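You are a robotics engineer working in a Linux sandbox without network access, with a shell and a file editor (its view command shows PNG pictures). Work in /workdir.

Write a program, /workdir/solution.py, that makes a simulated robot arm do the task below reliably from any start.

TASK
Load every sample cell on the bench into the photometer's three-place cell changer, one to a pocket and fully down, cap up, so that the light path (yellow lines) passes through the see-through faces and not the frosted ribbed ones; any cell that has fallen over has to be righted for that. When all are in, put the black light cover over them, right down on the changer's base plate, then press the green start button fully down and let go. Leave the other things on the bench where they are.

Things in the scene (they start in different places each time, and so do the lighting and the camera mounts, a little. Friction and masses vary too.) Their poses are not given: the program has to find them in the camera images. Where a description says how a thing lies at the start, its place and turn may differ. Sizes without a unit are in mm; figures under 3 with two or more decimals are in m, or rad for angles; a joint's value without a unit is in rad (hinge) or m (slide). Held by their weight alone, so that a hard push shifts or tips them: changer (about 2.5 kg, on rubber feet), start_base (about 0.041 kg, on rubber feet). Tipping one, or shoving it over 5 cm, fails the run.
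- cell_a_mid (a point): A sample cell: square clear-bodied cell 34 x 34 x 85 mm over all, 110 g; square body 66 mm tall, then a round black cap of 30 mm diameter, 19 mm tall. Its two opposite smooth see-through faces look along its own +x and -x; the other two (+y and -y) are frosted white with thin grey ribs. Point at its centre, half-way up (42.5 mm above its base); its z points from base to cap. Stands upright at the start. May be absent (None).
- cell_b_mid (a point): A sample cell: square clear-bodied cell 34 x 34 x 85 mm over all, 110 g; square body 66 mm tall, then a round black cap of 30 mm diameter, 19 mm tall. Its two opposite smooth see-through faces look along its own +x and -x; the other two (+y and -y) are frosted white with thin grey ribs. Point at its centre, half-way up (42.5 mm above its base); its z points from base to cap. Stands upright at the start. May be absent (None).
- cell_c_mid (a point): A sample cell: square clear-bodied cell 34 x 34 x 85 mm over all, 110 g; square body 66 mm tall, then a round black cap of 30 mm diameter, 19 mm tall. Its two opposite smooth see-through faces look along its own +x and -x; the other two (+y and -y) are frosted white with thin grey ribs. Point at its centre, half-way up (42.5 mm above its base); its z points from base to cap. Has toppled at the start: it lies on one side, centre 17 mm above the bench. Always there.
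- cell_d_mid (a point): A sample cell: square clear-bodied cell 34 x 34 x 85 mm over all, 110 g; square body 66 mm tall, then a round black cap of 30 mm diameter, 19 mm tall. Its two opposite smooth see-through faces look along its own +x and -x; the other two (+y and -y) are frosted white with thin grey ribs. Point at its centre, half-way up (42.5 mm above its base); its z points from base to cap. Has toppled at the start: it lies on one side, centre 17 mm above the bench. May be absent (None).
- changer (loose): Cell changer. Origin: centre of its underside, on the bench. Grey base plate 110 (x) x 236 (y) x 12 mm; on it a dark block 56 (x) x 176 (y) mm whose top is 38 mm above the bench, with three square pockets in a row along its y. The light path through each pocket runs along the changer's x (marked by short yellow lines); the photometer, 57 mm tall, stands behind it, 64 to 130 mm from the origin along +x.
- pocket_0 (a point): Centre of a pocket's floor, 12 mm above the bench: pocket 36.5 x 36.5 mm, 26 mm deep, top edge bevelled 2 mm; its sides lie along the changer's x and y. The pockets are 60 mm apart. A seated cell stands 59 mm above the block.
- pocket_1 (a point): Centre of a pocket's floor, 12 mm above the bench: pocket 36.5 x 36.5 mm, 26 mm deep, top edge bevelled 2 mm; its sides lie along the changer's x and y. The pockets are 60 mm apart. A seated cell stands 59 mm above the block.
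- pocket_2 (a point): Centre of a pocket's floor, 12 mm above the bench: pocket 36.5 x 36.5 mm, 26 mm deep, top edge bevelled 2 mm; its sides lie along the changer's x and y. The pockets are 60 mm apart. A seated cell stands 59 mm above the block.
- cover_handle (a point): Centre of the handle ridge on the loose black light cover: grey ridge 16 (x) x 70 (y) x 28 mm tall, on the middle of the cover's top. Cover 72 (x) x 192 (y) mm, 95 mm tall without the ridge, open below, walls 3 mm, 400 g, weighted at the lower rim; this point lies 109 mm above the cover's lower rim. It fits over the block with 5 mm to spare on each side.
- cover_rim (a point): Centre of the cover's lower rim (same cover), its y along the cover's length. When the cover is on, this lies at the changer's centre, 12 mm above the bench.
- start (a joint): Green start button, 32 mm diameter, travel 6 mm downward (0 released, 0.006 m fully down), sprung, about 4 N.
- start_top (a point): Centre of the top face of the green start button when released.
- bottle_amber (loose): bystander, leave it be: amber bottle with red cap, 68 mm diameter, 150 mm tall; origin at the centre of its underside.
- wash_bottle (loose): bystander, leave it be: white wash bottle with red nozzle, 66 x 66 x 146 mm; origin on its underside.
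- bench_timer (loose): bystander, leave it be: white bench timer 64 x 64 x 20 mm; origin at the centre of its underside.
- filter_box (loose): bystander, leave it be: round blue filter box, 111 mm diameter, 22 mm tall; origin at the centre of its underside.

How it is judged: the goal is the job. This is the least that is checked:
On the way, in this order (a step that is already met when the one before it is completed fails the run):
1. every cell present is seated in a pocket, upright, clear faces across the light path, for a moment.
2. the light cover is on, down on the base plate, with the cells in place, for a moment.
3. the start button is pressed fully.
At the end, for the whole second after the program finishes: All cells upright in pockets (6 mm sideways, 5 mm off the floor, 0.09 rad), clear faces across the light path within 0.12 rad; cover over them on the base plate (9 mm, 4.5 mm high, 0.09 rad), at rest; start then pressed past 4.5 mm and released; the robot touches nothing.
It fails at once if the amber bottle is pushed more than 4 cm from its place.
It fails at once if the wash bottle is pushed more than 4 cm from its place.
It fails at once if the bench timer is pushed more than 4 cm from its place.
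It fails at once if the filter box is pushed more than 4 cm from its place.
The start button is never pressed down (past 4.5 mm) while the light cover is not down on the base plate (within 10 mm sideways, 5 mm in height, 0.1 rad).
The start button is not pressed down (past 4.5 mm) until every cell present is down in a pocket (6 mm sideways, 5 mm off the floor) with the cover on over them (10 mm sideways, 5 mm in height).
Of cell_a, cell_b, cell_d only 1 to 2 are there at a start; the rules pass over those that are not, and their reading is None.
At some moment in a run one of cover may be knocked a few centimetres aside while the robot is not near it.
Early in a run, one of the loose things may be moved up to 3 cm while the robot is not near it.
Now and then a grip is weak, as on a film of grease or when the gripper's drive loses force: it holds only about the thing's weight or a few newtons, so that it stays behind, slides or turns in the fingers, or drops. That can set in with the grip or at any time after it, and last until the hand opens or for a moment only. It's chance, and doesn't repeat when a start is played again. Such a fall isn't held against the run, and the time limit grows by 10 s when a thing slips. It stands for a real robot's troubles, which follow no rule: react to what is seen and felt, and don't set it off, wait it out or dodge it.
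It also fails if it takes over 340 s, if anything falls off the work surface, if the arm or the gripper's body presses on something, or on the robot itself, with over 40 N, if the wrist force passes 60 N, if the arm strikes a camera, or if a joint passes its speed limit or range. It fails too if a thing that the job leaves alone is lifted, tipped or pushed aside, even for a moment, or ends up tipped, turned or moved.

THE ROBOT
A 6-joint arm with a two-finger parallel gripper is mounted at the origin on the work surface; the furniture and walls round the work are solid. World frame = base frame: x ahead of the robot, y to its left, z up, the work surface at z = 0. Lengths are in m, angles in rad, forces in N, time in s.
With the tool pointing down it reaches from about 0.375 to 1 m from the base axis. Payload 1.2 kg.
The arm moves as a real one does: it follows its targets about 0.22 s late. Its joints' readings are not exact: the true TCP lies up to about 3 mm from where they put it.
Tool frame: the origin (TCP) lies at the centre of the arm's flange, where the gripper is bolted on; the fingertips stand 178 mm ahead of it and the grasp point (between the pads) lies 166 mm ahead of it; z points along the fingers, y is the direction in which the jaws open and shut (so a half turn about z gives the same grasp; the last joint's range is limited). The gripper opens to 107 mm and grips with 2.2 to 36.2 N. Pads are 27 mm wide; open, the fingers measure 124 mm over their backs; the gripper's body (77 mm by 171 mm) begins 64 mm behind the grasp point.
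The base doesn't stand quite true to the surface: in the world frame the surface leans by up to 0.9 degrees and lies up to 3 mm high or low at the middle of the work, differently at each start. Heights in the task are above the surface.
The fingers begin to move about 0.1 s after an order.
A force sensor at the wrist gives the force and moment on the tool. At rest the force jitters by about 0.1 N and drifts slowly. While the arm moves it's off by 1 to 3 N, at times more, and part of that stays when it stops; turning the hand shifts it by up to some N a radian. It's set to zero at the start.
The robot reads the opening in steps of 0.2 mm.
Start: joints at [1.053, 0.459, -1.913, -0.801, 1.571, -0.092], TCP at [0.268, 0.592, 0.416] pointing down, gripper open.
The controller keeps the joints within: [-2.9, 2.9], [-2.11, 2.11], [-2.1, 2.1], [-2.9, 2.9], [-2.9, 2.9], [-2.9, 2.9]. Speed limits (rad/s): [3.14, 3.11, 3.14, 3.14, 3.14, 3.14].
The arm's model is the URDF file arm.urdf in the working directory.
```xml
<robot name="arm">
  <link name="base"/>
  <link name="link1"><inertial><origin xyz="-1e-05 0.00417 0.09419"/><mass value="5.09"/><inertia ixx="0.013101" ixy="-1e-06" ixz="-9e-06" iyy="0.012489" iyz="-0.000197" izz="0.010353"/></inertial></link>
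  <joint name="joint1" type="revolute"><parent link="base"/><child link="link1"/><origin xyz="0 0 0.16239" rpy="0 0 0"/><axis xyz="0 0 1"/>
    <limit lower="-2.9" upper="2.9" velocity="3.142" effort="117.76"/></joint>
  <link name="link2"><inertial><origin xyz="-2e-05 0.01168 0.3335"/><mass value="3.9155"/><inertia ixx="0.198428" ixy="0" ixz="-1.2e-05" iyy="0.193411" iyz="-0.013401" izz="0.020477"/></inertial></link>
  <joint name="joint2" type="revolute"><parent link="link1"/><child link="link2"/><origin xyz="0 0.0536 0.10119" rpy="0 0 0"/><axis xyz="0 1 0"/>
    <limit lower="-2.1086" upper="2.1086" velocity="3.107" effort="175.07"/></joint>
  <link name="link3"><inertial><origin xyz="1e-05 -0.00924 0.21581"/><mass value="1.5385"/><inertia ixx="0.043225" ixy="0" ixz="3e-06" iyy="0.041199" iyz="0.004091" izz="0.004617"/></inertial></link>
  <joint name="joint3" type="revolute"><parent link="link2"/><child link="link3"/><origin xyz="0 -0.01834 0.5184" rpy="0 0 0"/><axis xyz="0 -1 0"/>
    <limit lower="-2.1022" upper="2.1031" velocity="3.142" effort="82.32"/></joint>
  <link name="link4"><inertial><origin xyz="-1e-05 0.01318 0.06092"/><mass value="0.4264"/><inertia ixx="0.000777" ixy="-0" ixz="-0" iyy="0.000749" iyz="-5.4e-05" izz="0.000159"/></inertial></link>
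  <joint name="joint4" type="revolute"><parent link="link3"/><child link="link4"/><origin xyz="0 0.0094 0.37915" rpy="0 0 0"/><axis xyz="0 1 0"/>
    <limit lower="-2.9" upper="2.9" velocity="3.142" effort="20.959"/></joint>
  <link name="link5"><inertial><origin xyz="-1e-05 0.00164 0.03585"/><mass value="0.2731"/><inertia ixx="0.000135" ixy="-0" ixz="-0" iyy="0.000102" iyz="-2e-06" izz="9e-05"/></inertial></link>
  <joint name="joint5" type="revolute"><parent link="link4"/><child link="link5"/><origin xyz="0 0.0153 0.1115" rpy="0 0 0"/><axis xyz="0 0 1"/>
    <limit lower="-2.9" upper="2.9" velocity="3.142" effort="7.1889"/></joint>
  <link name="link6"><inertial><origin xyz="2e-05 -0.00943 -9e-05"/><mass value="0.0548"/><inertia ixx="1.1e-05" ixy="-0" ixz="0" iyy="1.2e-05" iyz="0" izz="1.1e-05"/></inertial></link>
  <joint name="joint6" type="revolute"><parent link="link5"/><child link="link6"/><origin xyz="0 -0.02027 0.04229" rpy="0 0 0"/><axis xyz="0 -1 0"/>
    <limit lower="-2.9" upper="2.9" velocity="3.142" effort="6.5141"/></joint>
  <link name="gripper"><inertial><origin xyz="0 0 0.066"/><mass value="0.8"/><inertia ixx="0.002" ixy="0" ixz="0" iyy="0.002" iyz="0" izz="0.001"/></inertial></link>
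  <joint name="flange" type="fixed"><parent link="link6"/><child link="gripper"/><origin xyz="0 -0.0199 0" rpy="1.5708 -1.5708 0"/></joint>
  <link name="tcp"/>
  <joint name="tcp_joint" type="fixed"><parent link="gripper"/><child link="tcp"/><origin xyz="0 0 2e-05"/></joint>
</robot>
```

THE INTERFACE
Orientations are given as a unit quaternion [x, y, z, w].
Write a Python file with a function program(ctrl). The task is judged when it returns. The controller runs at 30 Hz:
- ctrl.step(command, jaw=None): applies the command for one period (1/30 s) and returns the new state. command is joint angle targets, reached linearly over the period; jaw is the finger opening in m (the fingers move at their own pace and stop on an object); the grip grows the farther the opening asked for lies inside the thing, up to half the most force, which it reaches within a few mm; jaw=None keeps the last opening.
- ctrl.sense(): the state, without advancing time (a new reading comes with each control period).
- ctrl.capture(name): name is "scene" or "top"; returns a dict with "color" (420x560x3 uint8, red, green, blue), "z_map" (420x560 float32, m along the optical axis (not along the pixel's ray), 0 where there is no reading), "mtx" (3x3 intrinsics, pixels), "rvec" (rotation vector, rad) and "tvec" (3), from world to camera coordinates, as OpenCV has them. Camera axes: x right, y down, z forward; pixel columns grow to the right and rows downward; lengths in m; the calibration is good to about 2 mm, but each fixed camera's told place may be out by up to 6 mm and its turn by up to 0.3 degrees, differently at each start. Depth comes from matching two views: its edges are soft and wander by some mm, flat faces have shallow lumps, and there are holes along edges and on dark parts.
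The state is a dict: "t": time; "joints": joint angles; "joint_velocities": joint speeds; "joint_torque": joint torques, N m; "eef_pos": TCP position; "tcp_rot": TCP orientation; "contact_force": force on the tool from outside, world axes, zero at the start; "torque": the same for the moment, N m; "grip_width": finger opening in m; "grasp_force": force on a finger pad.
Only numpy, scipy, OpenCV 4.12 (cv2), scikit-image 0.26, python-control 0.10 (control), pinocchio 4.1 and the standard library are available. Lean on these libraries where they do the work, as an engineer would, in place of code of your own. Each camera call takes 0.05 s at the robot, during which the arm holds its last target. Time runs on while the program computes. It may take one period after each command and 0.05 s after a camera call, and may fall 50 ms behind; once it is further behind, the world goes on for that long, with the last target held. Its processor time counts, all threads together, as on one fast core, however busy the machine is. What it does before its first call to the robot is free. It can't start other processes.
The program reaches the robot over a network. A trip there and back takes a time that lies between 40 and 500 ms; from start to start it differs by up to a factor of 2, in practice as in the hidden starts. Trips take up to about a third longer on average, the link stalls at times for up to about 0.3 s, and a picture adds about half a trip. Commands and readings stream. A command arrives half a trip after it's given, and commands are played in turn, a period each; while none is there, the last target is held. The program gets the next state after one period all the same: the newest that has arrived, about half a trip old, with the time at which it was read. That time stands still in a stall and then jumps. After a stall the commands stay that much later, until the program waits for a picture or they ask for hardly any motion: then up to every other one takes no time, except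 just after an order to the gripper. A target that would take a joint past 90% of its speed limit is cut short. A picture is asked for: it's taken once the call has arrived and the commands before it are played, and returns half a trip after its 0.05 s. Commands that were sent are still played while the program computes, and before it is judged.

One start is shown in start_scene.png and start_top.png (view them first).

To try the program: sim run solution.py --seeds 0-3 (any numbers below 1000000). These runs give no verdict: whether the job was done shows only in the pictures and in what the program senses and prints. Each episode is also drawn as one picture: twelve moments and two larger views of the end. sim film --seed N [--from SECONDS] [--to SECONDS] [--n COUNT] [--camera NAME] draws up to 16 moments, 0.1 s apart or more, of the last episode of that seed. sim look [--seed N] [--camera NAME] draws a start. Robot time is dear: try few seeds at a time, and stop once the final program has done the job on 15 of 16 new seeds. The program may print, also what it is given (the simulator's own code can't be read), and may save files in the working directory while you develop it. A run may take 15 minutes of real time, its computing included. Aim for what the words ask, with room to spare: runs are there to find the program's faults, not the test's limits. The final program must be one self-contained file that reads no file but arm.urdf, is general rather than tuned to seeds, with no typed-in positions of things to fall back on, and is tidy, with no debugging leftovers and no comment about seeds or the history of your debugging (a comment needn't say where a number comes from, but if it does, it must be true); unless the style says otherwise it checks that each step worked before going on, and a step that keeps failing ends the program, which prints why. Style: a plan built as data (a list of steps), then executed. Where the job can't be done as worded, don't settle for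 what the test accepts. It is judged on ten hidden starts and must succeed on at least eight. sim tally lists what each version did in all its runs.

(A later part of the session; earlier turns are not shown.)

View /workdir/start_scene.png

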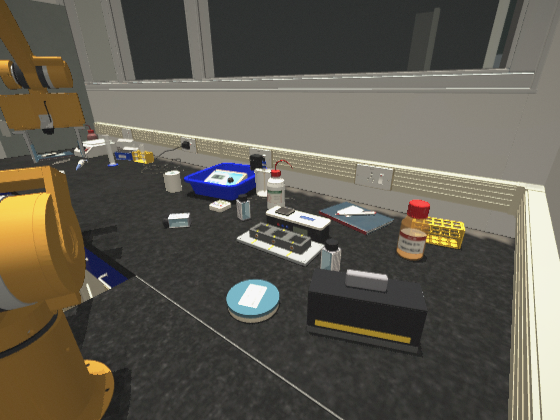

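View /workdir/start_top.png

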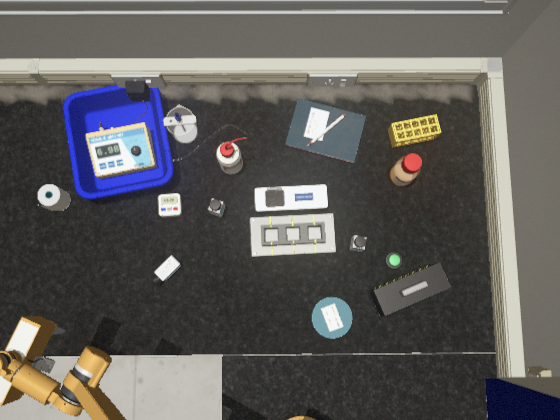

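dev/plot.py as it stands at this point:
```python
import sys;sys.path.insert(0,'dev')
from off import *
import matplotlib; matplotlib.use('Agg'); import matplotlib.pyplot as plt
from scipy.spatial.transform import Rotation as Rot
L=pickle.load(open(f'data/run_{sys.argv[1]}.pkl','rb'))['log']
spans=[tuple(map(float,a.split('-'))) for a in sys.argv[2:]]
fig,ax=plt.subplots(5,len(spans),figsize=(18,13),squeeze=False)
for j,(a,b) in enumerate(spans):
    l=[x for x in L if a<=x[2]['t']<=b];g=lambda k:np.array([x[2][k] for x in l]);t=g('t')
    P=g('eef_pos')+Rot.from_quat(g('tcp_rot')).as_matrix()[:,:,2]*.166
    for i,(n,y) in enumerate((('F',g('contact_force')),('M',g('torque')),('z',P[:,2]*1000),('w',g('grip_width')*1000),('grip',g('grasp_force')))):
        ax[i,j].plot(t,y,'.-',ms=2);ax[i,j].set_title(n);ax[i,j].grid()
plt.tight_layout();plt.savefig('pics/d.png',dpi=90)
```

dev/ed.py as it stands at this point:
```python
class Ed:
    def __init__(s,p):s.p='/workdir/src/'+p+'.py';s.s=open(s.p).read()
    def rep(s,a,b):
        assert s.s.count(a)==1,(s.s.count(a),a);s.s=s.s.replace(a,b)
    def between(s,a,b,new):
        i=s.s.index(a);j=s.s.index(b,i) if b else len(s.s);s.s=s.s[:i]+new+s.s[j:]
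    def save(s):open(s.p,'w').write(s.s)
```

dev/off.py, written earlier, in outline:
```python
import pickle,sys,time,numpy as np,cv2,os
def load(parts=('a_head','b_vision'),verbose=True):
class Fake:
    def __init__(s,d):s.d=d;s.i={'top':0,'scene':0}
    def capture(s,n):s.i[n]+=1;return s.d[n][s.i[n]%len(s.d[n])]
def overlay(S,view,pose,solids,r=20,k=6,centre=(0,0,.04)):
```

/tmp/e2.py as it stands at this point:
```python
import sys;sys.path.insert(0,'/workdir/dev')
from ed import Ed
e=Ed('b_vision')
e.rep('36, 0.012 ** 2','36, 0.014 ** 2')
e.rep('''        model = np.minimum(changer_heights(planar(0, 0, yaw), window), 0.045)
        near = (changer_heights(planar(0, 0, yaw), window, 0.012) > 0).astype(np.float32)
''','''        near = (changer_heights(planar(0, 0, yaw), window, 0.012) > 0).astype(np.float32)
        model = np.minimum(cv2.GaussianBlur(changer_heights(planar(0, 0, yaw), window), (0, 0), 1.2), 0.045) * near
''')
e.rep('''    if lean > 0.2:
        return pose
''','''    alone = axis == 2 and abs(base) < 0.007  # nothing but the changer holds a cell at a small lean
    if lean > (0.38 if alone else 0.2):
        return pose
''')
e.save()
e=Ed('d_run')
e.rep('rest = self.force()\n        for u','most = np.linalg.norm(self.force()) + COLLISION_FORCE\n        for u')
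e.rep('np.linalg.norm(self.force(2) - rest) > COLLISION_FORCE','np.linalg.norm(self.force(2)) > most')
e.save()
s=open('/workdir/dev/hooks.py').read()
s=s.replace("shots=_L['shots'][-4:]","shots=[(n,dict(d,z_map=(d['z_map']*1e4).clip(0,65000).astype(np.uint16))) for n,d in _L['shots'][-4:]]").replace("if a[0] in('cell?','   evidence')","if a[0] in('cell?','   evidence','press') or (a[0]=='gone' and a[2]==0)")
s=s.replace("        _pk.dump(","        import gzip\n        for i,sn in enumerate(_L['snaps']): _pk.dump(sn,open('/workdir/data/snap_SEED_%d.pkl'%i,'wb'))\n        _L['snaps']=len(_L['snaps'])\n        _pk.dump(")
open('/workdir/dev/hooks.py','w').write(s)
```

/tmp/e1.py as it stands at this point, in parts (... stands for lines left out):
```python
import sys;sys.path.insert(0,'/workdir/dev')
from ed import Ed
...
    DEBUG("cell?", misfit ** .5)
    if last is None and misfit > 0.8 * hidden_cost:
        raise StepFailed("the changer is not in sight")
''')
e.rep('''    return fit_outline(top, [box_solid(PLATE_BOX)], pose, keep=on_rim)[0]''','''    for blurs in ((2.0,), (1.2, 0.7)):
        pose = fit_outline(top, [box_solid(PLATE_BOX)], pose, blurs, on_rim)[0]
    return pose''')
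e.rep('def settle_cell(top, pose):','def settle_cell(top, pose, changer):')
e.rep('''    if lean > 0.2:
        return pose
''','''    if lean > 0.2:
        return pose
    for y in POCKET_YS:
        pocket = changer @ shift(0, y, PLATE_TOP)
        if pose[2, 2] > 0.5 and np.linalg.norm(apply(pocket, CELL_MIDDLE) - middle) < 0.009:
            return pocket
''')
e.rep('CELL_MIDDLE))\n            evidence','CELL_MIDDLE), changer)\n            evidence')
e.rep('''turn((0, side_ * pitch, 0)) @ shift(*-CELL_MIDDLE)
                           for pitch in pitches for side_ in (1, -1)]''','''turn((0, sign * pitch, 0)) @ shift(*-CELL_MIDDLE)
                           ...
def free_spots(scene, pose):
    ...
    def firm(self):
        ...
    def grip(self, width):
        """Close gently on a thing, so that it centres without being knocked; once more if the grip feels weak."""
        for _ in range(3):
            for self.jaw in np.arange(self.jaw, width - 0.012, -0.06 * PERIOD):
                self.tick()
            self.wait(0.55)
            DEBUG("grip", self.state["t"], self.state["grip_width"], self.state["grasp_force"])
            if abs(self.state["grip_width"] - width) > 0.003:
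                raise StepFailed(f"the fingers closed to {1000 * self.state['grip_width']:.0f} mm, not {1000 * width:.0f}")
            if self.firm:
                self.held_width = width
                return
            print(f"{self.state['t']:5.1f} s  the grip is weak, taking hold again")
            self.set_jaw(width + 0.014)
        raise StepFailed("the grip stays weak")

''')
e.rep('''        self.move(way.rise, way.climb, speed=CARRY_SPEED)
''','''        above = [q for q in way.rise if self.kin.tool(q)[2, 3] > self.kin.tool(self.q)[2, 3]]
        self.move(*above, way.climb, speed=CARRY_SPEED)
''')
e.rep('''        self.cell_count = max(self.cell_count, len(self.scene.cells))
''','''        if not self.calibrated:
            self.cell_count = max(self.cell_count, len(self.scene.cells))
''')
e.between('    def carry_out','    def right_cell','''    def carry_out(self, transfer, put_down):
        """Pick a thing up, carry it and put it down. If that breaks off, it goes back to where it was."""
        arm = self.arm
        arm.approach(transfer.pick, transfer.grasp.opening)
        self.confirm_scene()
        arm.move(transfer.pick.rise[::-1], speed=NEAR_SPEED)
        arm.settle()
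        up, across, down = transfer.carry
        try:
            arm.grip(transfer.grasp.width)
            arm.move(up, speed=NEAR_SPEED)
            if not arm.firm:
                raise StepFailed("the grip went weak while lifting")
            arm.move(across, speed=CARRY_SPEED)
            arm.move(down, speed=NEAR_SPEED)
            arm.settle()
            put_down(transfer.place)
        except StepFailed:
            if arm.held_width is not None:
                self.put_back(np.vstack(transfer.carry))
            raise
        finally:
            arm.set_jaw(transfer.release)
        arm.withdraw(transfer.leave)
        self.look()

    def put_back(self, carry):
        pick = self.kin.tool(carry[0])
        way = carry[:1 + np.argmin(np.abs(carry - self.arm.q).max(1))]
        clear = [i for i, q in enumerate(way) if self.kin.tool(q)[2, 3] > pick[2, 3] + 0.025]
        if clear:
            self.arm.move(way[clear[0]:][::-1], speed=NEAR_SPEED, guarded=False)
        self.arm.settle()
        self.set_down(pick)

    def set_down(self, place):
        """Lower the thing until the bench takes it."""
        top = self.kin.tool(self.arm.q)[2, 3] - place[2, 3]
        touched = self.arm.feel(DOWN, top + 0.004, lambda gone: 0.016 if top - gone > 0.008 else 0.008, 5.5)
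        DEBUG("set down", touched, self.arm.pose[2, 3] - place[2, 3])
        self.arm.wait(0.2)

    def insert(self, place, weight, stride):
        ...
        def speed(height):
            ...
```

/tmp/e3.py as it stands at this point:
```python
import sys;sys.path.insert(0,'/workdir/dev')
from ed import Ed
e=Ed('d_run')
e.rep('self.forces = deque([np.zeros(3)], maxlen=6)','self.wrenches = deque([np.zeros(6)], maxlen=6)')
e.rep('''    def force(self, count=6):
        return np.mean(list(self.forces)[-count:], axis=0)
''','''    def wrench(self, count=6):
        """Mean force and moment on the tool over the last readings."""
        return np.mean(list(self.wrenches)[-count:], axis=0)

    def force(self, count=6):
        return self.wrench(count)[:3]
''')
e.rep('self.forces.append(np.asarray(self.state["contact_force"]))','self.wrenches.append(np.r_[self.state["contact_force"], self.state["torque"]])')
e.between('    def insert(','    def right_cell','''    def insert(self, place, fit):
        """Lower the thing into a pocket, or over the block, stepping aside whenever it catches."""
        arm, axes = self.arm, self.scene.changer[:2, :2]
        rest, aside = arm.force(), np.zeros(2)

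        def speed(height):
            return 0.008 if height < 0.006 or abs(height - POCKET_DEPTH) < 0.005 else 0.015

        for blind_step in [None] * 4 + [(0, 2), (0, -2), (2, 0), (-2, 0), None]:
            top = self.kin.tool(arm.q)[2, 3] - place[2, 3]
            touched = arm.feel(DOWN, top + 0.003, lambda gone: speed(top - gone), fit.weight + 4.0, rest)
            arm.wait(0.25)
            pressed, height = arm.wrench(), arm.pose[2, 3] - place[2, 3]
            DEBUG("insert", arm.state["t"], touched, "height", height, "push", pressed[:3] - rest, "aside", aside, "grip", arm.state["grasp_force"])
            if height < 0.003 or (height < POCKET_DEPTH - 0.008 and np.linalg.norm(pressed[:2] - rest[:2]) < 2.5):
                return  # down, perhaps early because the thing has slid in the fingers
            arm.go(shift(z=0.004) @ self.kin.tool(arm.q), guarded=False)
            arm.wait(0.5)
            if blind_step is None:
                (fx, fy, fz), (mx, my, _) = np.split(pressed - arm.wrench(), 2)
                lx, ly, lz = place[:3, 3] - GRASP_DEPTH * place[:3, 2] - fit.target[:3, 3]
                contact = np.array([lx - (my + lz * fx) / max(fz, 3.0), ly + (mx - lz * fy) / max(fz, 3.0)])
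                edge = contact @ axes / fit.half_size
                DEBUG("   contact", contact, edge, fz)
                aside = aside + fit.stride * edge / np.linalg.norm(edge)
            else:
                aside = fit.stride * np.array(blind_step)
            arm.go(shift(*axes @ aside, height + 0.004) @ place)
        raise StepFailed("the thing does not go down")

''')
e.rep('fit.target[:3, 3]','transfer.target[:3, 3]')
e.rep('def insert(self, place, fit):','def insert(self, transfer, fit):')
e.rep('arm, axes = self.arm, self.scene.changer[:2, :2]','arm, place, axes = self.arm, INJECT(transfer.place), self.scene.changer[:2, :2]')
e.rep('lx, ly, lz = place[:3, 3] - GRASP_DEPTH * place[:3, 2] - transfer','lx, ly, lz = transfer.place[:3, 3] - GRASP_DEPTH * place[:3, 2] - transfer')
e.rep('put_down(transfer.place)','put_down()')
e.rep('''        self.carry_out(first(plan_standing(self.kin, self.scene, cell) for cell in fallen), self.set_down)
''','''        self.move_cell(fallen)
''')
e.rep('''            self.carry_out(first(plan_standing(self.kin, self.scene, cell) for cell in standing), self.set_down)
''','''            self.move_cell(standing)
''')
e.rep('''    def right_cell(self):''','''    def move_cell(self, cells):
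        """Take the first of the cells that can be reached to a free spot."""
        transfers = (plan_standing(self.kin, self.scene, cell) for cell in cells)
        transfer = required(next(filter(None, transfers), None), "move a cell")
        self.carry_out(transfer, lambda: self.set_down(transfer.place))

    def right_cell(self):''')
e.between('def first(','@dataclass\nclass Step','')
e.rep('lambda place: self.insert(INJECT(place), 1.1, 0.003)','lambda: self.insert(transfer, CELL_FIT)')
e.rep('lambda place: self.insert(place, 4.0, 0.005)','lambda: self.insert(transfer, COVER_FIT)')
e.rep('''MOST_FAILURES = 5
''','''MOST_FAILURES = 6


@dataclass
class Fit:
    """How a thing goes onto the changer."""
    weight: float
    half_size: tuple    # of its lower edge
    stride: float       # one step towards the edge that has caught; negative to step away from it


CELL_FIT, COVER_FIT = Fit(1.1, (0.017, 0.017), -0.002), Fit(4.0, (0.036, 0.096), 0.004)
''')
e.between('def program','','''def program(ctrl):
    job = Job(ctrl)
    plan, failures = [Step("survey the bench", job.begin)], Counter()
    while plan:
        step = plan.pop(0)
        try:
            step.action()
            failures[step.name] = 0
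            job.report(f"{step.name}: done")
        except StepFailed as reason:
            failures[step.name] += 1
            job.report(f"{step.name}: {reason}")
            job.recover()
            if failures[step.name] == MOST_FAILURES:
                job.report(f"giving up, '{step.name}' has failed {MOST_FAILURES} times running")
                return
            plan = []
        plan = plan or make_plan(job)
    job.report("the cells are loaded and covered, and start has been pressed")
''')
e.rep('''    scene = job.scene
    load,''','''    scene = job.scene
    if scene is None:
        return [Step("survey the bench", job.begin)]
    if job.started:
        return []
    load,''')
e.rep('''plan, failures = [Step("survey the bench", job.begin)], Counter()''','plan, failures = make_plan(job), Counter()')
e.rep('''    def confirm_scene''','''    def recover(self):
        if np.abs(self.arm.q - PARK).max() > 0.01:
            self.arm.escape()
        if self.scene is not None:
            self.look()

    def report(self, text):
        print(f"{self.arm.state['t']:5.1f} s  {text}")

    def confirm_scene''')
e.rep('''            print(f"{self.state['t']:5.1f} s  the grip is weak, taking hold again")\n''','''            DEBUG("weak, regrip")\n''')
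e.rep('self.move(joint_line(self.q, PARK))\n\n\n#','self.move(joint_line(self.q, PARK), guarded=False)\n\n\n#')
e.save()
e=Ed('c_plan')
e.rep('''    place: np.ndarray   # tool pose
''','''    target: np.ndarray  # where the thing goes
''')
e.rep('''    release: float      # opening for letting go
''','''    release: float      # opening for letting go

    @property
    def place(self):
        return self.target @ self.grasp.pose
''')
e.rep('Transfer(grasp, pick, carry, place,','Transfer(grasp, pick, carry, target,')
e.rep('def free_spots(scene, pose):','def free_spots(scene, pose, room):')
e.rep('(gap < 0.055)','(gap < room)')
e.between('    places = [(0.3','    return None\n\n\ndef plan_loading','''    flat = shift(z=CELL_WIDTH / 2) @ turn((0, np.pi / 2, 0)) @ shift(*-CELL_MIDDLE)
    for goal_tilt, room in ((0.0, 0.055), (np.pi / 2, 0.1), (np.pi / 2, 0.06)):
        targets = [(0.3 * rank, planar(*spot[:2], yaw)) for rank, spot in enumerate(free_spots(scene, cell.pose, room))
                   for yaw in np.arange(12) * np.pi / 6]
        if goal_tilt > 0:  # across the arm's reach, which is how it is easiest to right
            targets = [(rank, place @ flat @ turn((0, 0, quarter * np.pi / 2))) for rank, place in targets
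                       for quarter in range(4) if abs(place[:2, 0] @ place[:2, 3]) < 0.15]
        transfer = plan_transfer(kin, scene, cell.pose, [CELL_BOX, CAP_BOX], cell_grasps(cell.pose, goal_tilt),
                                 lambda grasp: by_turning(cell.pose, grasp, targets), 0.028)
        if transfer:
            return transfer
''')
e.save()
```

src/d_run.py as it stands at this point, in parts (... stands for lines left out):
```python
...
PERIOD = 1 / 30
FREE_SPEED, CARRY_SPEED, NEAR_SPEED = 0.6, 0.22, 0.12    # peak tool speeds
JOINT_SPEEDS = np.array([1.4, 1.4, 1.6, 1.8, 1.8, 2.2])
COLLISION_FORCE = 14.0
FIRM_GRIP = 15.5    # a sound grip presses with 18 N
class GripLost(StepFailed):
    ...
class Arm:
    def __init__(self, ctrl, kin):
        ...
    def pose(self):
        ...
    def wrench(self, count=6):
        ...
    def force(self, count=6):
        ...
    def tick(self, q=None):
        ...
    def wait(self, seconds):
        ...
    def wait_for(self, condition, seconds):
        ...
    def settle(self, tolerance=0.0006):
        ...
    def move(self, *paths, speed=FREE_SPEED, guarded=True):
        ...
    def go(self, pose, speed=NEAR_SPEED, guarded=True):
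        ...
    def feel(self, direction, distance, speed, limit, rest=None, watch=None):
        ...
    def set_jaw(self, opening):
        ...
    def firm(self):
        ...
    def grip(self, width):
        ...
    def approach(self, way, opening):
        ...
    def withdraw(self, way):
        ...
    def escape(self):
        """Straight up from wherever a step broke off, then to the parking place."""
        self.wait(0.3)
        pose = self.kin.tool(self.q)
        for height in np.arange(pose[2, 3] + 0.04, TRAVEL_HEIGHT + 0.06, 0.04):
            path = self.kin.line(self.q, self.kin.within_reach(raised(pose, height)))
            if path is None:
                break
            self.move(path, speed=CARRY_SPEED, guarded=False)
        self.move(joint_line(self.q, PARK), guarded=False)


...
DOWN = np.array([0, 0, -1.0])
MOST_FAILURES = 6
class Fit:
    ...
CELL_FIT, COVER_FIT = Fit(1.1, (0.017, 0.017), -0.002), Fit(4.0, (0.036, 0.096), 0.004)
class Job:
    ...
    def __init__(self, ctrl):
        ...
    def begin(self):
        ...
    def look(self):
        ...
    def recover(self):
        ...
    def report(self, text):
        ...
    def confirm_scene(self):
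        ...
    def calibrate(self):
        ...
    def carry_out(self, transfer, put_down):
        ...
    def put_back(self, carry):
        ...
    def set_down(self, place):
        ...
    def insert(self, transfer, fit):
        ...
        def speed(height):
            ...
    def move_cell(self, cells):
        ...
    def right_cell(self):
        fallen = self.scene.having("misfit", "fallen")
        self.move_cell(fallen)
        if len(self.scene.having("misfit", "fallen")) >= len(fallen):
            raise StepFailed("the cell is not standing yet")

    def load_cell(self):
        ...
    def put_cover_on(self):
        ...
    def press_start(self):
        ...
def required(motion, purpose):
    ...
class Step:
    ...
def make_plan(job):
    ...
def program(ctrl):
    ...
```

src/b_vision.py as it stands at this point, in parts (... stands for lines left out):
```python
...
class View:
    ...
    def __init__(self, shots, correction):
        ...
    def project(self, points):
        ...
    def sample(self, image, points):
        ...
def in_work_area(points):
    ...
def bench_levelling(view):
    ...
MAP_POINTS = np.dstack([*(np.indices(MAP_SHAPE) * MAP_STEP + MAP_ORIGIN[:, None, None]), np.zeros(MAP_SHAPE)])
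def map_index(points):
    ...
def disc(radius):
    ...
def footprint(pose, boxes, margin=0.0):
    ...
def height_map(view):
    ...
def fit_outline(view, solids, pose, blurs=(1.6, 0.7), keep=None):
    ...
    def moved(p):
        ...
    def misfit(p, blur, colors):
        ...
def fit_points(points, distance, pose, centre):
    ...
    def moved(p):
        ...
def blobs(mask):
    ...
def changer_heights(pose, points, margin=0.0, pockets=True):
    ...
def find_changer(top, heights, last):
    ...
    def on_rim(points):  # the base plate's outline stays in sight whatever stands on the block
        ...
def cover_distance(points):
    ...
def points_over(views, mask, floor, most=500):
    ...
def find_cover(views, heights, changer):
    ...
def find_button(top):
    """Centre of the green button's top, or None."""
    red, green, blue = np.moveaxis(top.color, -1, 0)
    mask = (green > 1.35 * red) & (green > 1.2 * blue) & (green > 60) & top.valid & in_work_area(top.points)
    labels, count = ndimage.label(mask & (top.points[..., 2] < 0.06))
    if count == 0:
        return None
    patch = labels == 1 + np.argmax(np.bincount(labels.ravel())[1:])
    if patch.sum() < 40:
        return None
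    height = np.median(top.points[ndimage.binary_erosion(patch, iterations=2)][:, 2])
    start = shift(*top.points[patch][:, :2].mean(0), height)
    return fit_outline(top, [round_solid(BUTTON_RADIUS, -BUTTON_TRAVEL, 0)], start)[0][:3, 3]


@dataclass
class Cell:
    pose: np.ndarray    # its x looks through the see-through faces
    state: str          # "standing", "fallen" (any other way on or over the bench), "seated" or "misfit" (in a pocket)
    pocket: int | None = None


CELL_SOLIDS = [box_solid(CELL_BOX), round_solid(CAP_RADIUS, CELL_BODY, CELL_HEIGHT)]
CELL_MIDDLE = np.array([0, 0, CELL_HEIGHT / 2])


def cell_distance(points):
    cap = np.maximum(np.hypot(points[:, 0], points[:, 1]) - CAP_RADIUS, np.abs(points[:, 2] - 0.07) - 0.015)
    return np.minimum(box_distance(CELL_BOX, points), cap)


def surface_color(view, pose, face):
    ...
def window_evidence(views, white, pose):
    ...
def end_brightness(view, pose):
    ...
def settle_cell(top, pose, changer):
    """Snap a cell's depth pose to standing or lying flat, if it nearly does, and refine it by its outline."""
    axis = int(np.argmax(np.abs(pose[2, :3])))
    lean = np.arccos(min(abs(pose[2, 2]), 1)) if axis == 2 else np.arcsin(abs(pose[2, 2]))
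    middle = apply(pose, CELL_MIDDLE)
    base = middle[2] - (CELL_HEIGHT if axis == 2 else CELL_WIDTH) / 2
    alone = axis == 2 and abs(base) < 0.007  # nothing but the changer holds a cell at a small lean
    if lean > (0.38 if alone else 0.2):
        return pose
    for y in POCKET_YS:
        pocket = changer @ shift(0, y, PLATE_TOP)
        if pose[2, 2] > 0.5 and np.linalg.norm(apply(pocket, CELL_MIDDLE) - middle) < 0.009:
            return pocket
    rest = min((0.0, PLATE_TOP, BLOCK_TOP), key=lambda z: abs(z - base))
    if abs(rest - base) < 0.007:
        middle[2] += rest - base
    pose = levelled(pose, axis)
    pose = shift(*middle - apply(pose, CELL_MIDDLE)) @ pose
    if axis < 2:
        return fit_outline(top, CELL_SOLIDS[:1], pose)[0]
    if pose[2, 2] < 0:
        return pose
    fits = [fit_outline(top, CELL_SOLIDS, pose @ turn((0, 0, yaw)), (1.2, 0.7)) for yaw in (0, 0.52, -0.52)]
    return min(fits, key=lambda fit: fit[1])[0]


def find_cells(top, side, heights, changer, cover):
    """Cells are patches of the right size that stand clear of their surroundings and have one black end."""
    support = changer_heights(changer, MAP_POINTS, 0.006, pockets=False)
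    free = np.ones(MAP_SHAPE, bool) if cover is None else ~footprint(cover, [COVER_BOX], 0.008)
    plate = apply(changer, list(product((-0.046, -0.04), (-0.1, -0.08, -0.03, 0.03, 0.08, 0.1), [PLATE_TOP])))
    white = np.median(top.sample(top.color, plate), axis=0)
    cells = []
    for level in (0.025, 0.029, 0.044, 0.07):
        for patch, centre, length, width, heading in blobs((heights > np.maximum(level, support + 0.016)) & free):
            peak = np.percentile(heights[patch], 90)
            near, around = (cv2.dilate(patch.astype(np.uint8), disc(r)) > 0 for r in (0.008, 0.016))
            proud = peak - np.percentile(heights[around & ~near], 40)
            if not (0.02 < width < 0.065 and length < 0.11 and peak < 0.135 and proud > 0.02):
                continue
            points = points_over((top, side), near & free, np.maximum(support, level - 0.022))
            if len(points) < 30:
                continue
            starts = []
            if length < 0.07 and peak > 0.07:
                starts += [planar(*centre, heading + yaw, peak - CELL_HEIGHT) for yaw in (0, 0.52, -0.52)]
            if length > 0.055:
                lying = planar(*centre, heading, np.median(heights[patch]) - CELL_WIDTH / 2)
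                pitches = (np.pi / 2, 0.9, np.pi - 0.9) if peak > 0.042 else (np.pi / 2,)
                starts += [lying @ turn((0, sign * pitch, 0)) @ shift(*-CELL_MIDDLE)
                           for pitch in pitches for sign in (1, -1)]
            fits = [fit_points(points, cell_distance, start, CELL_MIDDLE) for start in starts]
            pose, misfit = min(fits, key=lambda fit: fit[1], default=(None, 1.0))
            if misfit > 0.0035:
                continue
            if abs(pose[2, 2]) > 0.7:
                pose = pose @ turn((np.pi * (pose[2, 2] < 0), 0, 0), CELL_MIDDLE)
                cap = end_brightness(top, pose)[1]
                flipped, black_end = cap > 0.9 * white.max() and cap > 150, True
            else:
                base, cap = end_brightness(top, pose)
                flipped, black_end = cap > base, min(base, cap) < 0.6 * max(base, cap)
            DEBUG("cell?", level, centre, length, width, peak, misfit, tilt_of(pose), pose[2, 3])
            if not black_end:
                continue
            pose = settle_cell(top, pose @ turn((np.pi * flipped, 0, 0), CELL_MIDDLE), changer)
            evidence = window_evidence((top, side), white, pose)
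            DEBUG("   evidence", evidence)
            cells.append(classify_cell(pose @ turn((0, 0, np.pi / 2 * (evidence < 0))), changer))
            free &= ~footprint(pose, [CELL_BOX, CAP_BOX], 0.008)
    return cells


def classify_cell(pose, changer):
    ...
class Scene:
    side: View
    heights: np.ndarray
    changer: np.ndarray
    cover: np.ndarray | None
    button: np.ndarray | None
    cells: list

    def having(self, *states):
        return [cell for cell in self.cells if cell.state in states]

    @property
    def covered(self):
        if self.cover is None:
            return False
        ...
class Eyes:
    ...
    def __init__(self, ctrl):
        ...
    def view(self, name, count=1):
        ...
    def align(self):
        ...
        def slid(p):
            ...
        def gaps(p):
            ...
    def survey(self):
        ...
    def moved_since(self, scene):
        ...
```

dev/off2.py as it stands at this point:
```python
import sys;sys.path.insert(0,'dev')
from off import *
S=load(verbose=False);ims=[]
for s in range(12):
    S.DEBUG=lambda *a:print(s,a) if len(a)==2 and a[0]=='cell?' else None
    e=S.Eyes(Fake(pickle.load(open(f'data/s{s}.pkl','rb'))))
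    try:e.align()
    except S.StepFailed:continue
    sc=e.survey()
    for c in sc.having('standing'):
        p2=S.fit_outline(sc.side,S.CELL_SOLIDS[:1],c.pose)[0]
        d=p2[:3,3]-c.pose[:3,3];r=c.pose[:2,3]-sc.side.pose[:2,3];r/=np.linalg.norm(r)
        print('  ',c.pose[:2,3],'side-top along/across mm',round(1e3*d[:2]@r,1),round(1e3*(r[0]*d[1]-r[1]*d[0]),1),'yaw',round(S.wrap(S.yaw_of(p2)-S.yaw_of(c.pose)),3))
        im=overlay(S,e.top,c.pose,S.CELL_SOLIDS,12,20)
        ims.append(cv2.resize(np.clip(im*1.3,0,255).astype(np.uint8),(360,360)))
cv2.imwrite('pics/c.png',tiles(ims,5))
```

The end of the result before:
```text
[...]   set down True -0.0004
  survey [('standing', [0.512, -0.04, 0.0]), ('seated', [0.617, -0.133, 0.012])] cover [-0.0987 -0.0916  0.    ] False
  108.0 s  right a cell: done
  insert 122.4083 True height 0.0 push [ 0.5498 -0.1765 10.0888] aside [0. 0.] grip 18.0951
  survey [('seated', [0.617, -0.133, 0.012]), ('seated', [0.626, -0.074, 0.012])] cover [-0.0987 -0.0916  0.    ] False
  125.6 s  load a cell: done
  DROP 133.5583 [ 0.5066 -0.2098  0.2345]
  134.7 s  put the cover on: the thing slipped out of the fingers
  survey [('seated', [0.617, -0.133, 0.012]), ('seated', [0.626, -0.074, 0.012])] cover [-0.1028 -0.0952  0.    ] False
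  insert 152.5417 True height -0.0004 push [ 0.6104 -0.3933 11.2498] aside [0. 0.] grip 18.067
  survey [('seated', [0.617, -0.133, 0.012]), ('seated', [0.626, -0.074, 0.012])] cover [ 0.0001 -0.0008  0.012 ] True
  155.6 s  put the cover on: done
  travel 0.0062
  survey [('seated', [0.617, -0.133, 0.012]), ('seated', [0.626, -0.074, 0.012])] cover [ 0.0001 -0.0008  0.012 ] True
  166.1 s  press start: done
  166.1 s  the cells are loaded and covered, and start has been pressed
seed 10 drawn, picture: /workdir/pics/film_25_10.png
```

```bash
cd /workdir; sim film --seed 1 --from 51.5 --to 58.5 --n 12; python3 dev/plot.py 1 50-60
```

View /workdir/pics/d.png

```text
picture: /workdir/pics/part_0_1.png
```

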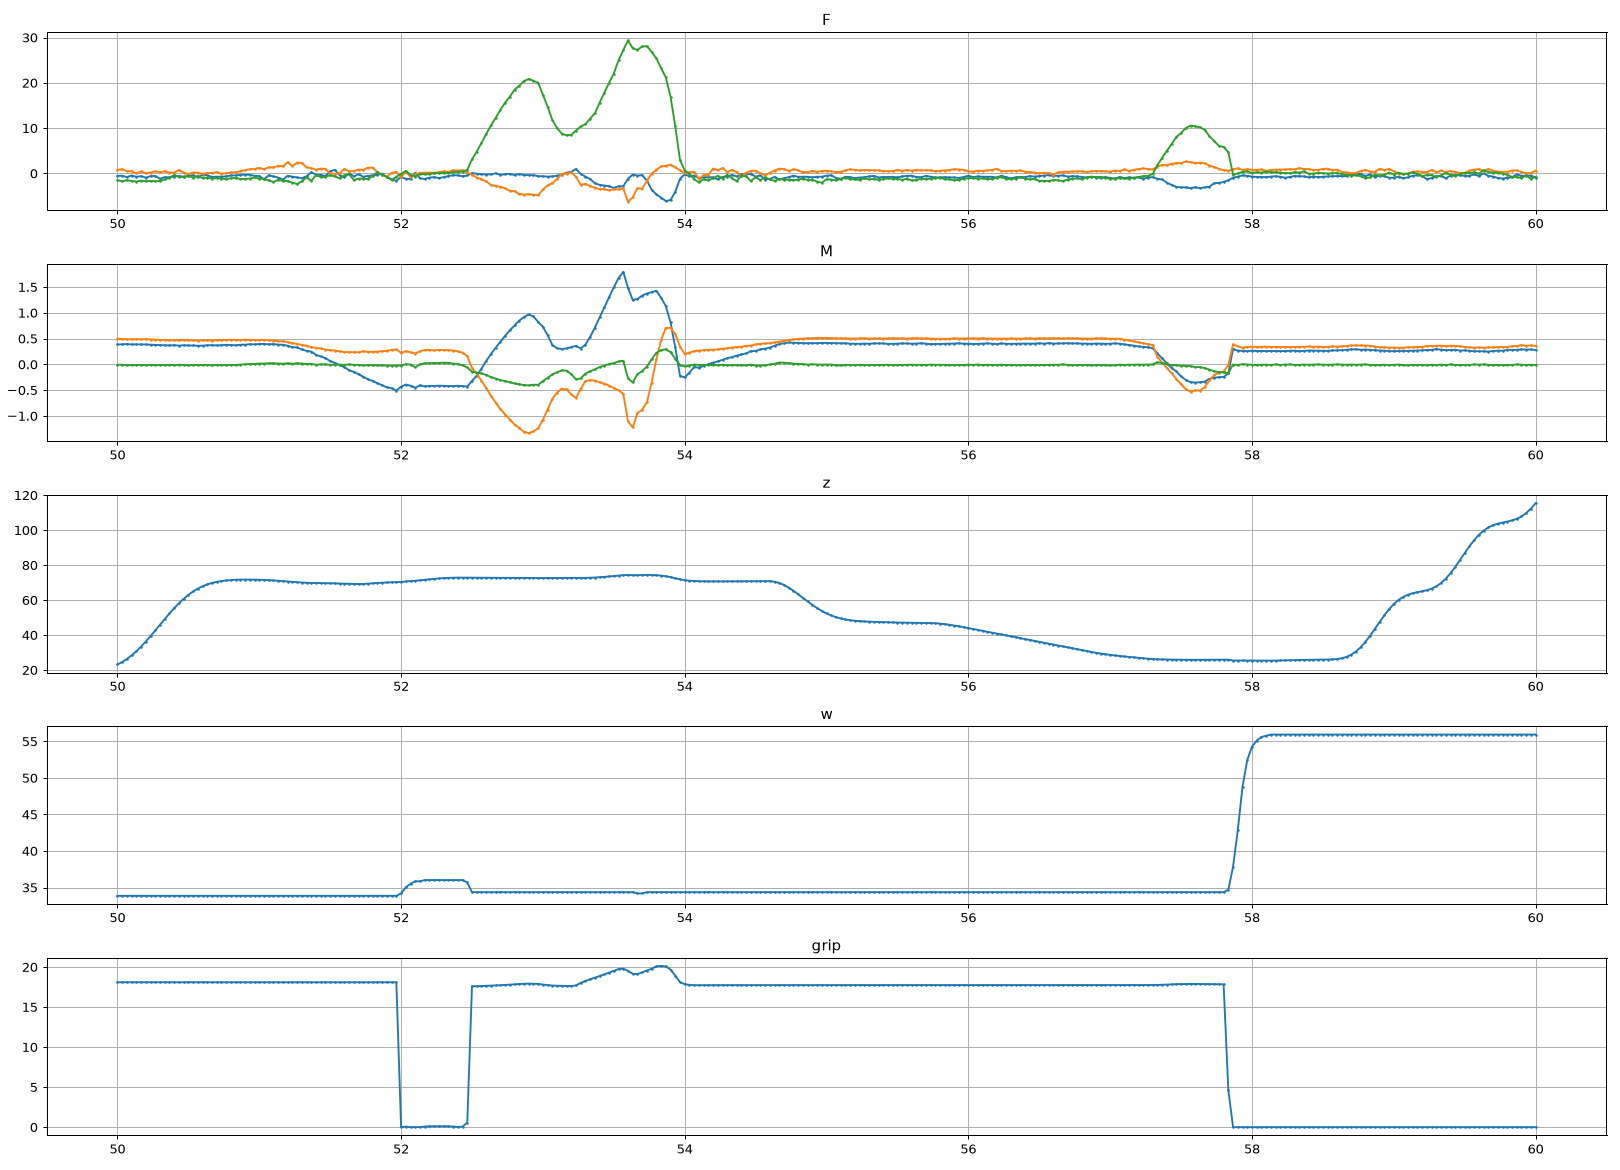

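```bash
cd /workdir; cat > /tmp/e4.py <<'E'
import sys;sys.path.insert(0,'/workdir/dev')
from ed import Ed
e=Ed('d_run')
e.between('    def put_back','    def set_down','''    def put_back(self, transfer):
        """Return the thing in the hand, a little higher than it came in case it hangs lower by now."""
        kin = self.kin
        here, pick, carried = (kin.tool(q) for q in (self.arm.q, transfer.carry[0][0], transfer.carry[1][0]))
        poses = [shift(z=0.025) @ pick]
        if np.linalg.norm(here[:2, 3] - pick[:2, 3]) > 0.03 or tilt_of(np.linalg.inv(pick) @ here) > 0.32:
            poses = [raised(pose, carried[2, 3] + 0.02) for pose in (here, pick)] + poses
        for pose in poses:
            self.arm.go(kin.within_reach(pose))
        self.arm.settle()
        self.set_down(pick)

''')
e.rep('self.put_back(np.vstack(transfer.carry))','self.put_back(transfer)')
e.rep('''            arm.go(shift(z=0.004) @ self''','''            if pressed[2] - rest[2] < fit.weight + 1.5:
                continue  # it has slid off the bevel by itself
            arm.go(shift(z=0.004) @ self''')
e.rep('''            if height < 0.003 or (height < POCKET_DEPTH - 0.008 and np.linalg.norm(pressed[:2] - rest[:2]) < 2.5):
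                return  # down, perhaps early because the thing has slid in the fingers
            if pressed[2] - rest[2] < fit.weight + 1.5:
                continue  # it has slid off the bevel by itself
''','''            if height < 0.004:
                return
            if pressed[2] - rest[2] < fit.weight + 1.5:
                continue  # it has slid off the bevel by itself
            if height < POCKET_DEPTH - 0.008 and np.linalg.norm(pressed[:2] - rest[:2]) < 3.0:
                return  # down early, because it has slid in the fingers
''')
e.between('        pose = self.kin.tool(self.q)\n        for height','        self.move(joint_line(self.q, PARK), g','''        pose, path = self.kin.tool(self.q), [self.q]
        for height in np.arange(pose[2, 3] + 0.03, max(TRAVEL_HEIGHT, pose[2, 3]) + 0.06, 0.03):
            stretch = self.kin.line(path[-1], self.kin.within_reach(raised(pose, height)))
            if stretch is None:
                break
            path += list(stretch[1:])
        self.move(path, speed=CARRY_SPEED, guarded=False)
''')
e.s=e.s.replace('having("misfit", "fallen")','having("astray")').replace('fallen = self','astray = self').replace('move_cell(fallen)','move_cell(astray)').replace('len(fallen)','len(astray)')
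e.save()
e=Ed('b_vision')
e.between('    state: str ','\n\nCELL_SOLIDS','''    state: str          # "seated" rightly in a pocket, "standing" ready to be loaded, or else "astray"
    pocket: int | None  # the pocket that it fills or blocks
''')
e.rep('def settle_cell(top, pose, changer):','def settle_cell(top, pose):')
e.between('    for y in POCKET_YS:\n        pocket = changer','    rest = min((0.0, PLATE_TOP, BLOCK_TOP)','')
e.between('def find_cells','@dataclass\nclass Scene','''def fit_cell(top, points, white, starts):
    """The pose of the cell that the depth points belong to, or None if they are something else."""
    fits = [fit_points(points, cell_distance, start, CELL_MIDDLE) for start in starts]
    pose, misfit = min(fits, key=lambda fit: fit[1], default=(None, 1.0))
    DEBUG("cell?", misfit, 0)
    if misfit > 0.0035:
        return None
    end_over_end = turn((np.pi, 0, 0), CELL_MIDDLE)
    if abs(pose[2, 2]) > 0.7:
        pose = pose if pose[2, 2] > 0 else pose @ end_over_end
        reversed_ = end_brightness(top, pose)[1] > max(150, 0.9 * white.max())
    else:
        base, cap = end_brightness(top, pose)
        if min(base, cap) > 0.6 * max(base, cap):
            return None
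        reversed_ = cap > base
    return settle_cell(top, pose @ end_over_end if reversed_ else pose)


def find_cells(top, side, heights, changer, cover):
    """Cells are patches of the right size and shape that stand clear of their surroundings and have a black end."""
    support = changer_heights(changer, MAP_POINTS, 0.006, pockets=False)
    free = np.ones(MAP_SHAPE, bool) if cover is None else ~footprint(cover, [COVER_BOX], 0.008)
    plate = apply(changer, list(product((-0.046, -0.04), (-0.1, -0.08, -0.03, 0.03, 0.08, 0.1), [PLATE_TOP])))
    white = np.median(top.sample(top.color, plate), axis=0)
    pockets = [changer @ shift(0, y, PLATE_TOP) for y in POCKET_YS]
    cells = []

    # A cap at just the right height all over a pocket's middle belongs to a cell that is fully down.
    for number, pocket in enumerate(pockets):
        middle = np.linalg.norm(MAP_POINTS[..., :2] - pocket[:2, 3], axis=-1) < 0.009
        cap = heights[middle] - PLATE_TOP - CELL_HEIGHT
        if free[middle].all() and -0.010 < np.median(cap) < 0.006 and np.percentile(cap, 15) > -0.022:
            evidence = window_evidence((top, side), white, pocket)
            DEBUG("   seated", np.median(cap), np.percentile(cap, 15), evidence)
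            good = evidence > -SURE_EVIDENCE and end_brightness(top, pocket)[1] < max(150, 0.9 * white.max())
            cells.append(Cell(pocket, "seated" if good else "astray", number))
            free &= ~footprint(pocket, [CELL_BOX], 0.012)

    for level in (0.025, 0.029, 0.044, 0.07):
        for patch, centre, length, width, heading in blobs((heights > np.maximum(level, support + 0.016)) & free):
            peak = np.percentile(heights[patch], 90)
            near, around = (cv2.dilate(patch.astype(np.uint8), disc(r)) > 0 for r in (0.008, 0.016))
            proud = peak - np.percentile(heights[around & ~near], 40)
            if not (0.02 < width < 0.065 and length < 0.11 and peak < 0.135 and proud > 0.02):
                continue
            starts = []
            if length < 0.07 and peak > 0.07:
                starts += [planar(*centre, heading + yaw, peak - CELL_HEIGHT) for yaw in (0, 0.52, -0.52)]
            if length > 0.055:
                lying = planar(*centre, heading, np.median(heights[patch]) - CELL_WIDTH / 2)
                pitches = (np.pi / 2, 0.9, np.pi - 0.9) if peak > 0.042 else (np.pi / 2,)
                starts += [lying @ turn((0, sign * pitch, 0)) @ shift(*-CELL_MIDDLE)
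                           for pitch, sign in product(pitches, (1, -1))]
            points = points_over((top, side), near & free, np.maximum(support, level - 0.022))
            pose = fit_cell(top, points, white, starts) if len(points) > 30 else None
            if pose is None:
                continue
            evidence = window_evidence((top, side), white, pose)
            pose = pose @ turn((0, 0, np.pi / 2 * (evidence < 0)))
            blocked = next((number for number, pocket in enumerate(pockets)
                            if np.linalg.norm((apply(pose, CELL_MIDDLE) - pocket[:3, 3])[:2]) < 0.03), None)
            ready = tilt_of(pose) < 0.01 and blocked is None and abs(evidence) > SURE_EVIDENCE
            cells.append(Cell(pose, "standing" if ready else "astray", blocked))
            free &= ~footprint(pose, [CELL_BOX, CAP_BOX], 0.008)
    return cells


''')
e.rep('CELL_MIDDLE = np.array([0, 0, CELL_HEIGHT / 2])\n','CELL_MIDDLE = np.array([0, 0, CELL_HEIGHT / 2])\nSURE_EVIDENCE = 25  # pixels\' worth of face colour that settle which way a cell is turned\n')
e.rep('''    def having(self, *states):
        return [cell for cell in self.cells if cell.state in states]''','''    def having(self, state):
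        return [cell for cell in self.cells if cell.state == state]''')
e.save()
E
python3 /tmp/e4.py
cat > dev/resnap.py <<'E'
import sys,glob;sys.path.insert(0,'dev')
from off import *
S=load(verbose=False)
def scene(f):
    d=pickle.load(open(f,'rb'));sh={'top':[],'scene':[]}
    for n,x in d['shots']:sh[n].append(dict(x,z_map=x['z_map'].astype(np.float32)/1e4))
    e=S.Eyes(Fake(sh));e.corrections=d['corr'];e.changer=d['changer'];return d,e,e.survey()
if __name__=='__main__':
  for s in sys.argv[1:]:
    for f in sorted(glob.glob(f'data/snap_{s}_*.pkl'),key=lambda f:int(f.split('_')[-1][:-4])):
        L=[];S.DEBUG=lambda *a:L.append(np.round(a[1:],3).tolist()) if a[0]=='   seated' else None
        d,e,sc=scene(f);print(f,round(d['t']),[c.state for c in sc.cells],L)
E
OPENBLAS_NUM_THREADS=1 python3 dev/resnap.py 10 7 5 4 9 11 | cut -c1-200
cat > dev/grab.py <<'E'
import pickle
def program(ctrl):
    out={'top':[ctrl.capture('top') for i in range(3)],'scene':[ctrl.capture('scene') for i in range(2)]}
    pickle.dump(out,open('/workdir/data/sSEED.pkl','wb'))
E
seq 12 47 | xargs -P4 -I{} sh -c 'sed s/SEED/{}/ dev/grab.py > dev/g{}.py; sim run dev/g{}.py --seeds {}-{} >/dev/null; rm dev/g{}.py'; ls data/s*.pkl | grep -v snap | wc -l
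```

```text
data/snap_10_0.pkl 3 ['standing', 'astray'] []
data/snap_10_1.pkl 27 ['standing', 'astray'] []
data/snap_10_2.pkl 45 ['seated', 'astray'] [[-0.002, -0.003, 222.774]]
data/snap_10_3.pkl 58 ['seated', 'standing'] [[-0.004, -0.005, 229.658]]
data/snap_10_4.pkl 65 ['seated', 'standing'] [[-0.003, -0.004, 16.351]]
data/snap_10_5.pkl 81 ['seated', 'seated'] [[0.0, -0.002, 17.405], [-0.005, -0.007, 95.841]]
data/snap_10_6.pkl 91 ['seated', 'seated'] [[-0.002, -0.003, 17.403], [-0.002, -0.007, 70.441]]
data/snap_10_7.pkl 108 ['seated', 'standing'] [[-0.002, -0.005, 17.408]]
data/snap_10_8.pkl 126 ['seated', 'seated'] [[-0.0, -0.002, 15.949], [-0.002, -0.003, 81.567]]
data/snap_10_9.pkl 137 ['seated', 'seated'] [[-0.001, -0.003, 17.409], [-0.001, -0.003, 93.38]]
data/snap_10_10.pkl 156 [] []
data/snap_10_11.pkl 166 [] []
data/snap_7_0.pkl 3 ['astray', 'astray', 'standing'] []
data/snap_7_1.pkl 27 ['astray', 'astray', 'standing'] []
data/snap_7_2.pkl 42 ['seated', 'astray', 'astray'] [[-0.003, -0.005, 191.343]]
data/snap_7_3.pkl 55 ['seated', 'astray', 'astray'] [[-0.003, -0.005, 183.823]]
data/snap_7_4.pkl 70 ['seated', 'standing', 'astray'] [[-0.003, -0.008, 202.726]]
data/snap_7_5.pkl 101 ['seated', 'seated', 'astray'] [[-0.004, -0.004, 211.314], [-0.004, -0.006, 199.578]]
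data/snap_7_6.pkl 116 ['seated', 'seated', 'standing'] [[-0.004, -0.005, 210.349], [-0.004, -0.008, 195.131]]
data/snap_7_7.pkl 136 ['seated', 'seated', 'seated'] [[-0.001, -0.005, 227.159], [-0.002, -0.004, 200.512], [-0.003, -0.007, 202.725]]
data/snap_7_8.pkl 152 [] []
data/snap_7_9.pkl 162 [] []
data/snap_5_0.pkl 3 ['standing', 'astray', 'standing'] []
data/snap_5_1.pkl 26 ['standing', 'astray', 'standing'] []
data/snap_5_2.pkl 45 ['seated', 'astray', 'standing'] [[-0.005, -0.007, 231.378]]
data/snap_5_3.pkl 63 ['seated', 'seated', 'astray'] [[-0.002, -0.004, 269.995], [-0.004, -0.009, 203.687]]
data/snap_5_4.pkl 79 ['seated', 'seated', 'standing'] [[-0.003, -0.004, 249.628], [-0.005, -0.008, 201.35]]
data/snap_5_5.pkl 99 ['seated', 'seated', 'seated'] [[-0.006, -0.006, 274.242], [-0.004, -0.007, 214.139], [-0.004, -0.009, 204.435]]
data/snap_5_6.pkl 118 [] []
data/snap_5_7.pkl 129 [] []
data/snap_4_0.pkl 3 ['astray', 'astray', 'standing'] []
data/snap_4_1.pkl 12 ['astray', 'astray', 'standing'] []
data/snap_4_2.pkl 35 ['astray', 'astray', 'standing'] []
data/snap_4_3.pkl 53 ['seated', 'astray', 'astray'] [[-0.001, -0.003, 181.316]]
data/snap_4_4.pkl 68 ['seated', 'astray', 'standing'] [[-0.003, -0.004, 174.614]]
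data/snap_4_5.pkl 85 ['seated', 'seated', 'astray'] [[-0.003, -0.004, 180.556], [-0.004, -0.008, 130.589]]
data/snap_4_6.pkl 101 ['seated', 'seated', 'standing'] [[-0.004, -0.005, 168.887], [-0.006, -0.008, 129.554]]
data/snap_4_7.pkl 120 ['seated', 'seated', 'seated'] [[-0.003, -0.006, 239.149], [-0.003, -0.005, 157.557], [-0.007, -0.012, 130.517]]
data/snap_4_8.pkl 139 [] []
data/snap_4_9.pkl 150 [] []
data/snap_9_0.pkl 3 ['astray', 'astray', 'standing'] []
data/snap_9_1.pkl 24 ['astray', 'astray', 'standing'] []
data/snap_9_2.pkl 52 ['seated', 'astray', 'astray'] [[-0.005, -0.008, 186.65]]
data/snap_9_3.pkl 67 ['seated', 'standing', 'astray'] [[-0.003, -0.006, 196.775]]
data/snap_9_4.pkl 92 ['seated', 'seated', 'astray'] [[-0.002, -0.004, 225.127], [-0.002, -0.006, 209.507]]
data/snap_9_5.pkl 107 ['seated', 'seated', 'standing'] [[-0.002, -0.005, 226.688], [-0.003, -0.007, 194.165]]
data/snap_9_6.pkl 136 ['seated', 'seated', 'seated'] [[-0.002, -0.003, 232.063], [-0.002, -0.003, 214.192], [-0.005, -0.008, 181.431]]
data/snap_9_7.pkl 157 [] []
data/snap_9_8.pkl 168 [] []
data/snap_11_0.pkl 3 ['standing', 'astray', 'astray'] []
data/snap_11_1.pkl 28 ['standing', 'astray', 'astray'] []
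data/snap_11_2.pkl 53 ['seated', 'astray', 'astray'] [[-0.002, -0.003, 135.995]]
data/snap_11_3.pkl 68 ['seated', 'astray', 'standing'] [[-0.003, -0.007, 136.696]]
data/snap_11_4.pkl 93 ['seated', 'seated', 'astray'] [[-0.001, -0.004, 129.847], [-0.001, -0.003, 133.654]]
data/snap_11_5.pkl 108 ['seated', 'seated', 'standing'] [[-0.001, -0.004, 168.276], [-0.001, -0.003, 134.971]]
data/snap_11_6.pkl 134 ['seated', 'seated', 'seated'] [[-0.0, -0.002, 182.63], [-0.005, -0.01, 149.17], [-0.001, -0.004, 118.679]]
data/snap_11_7.pkl 154 [] []
data/snap_11_8.pkl 166 [] []
48
```

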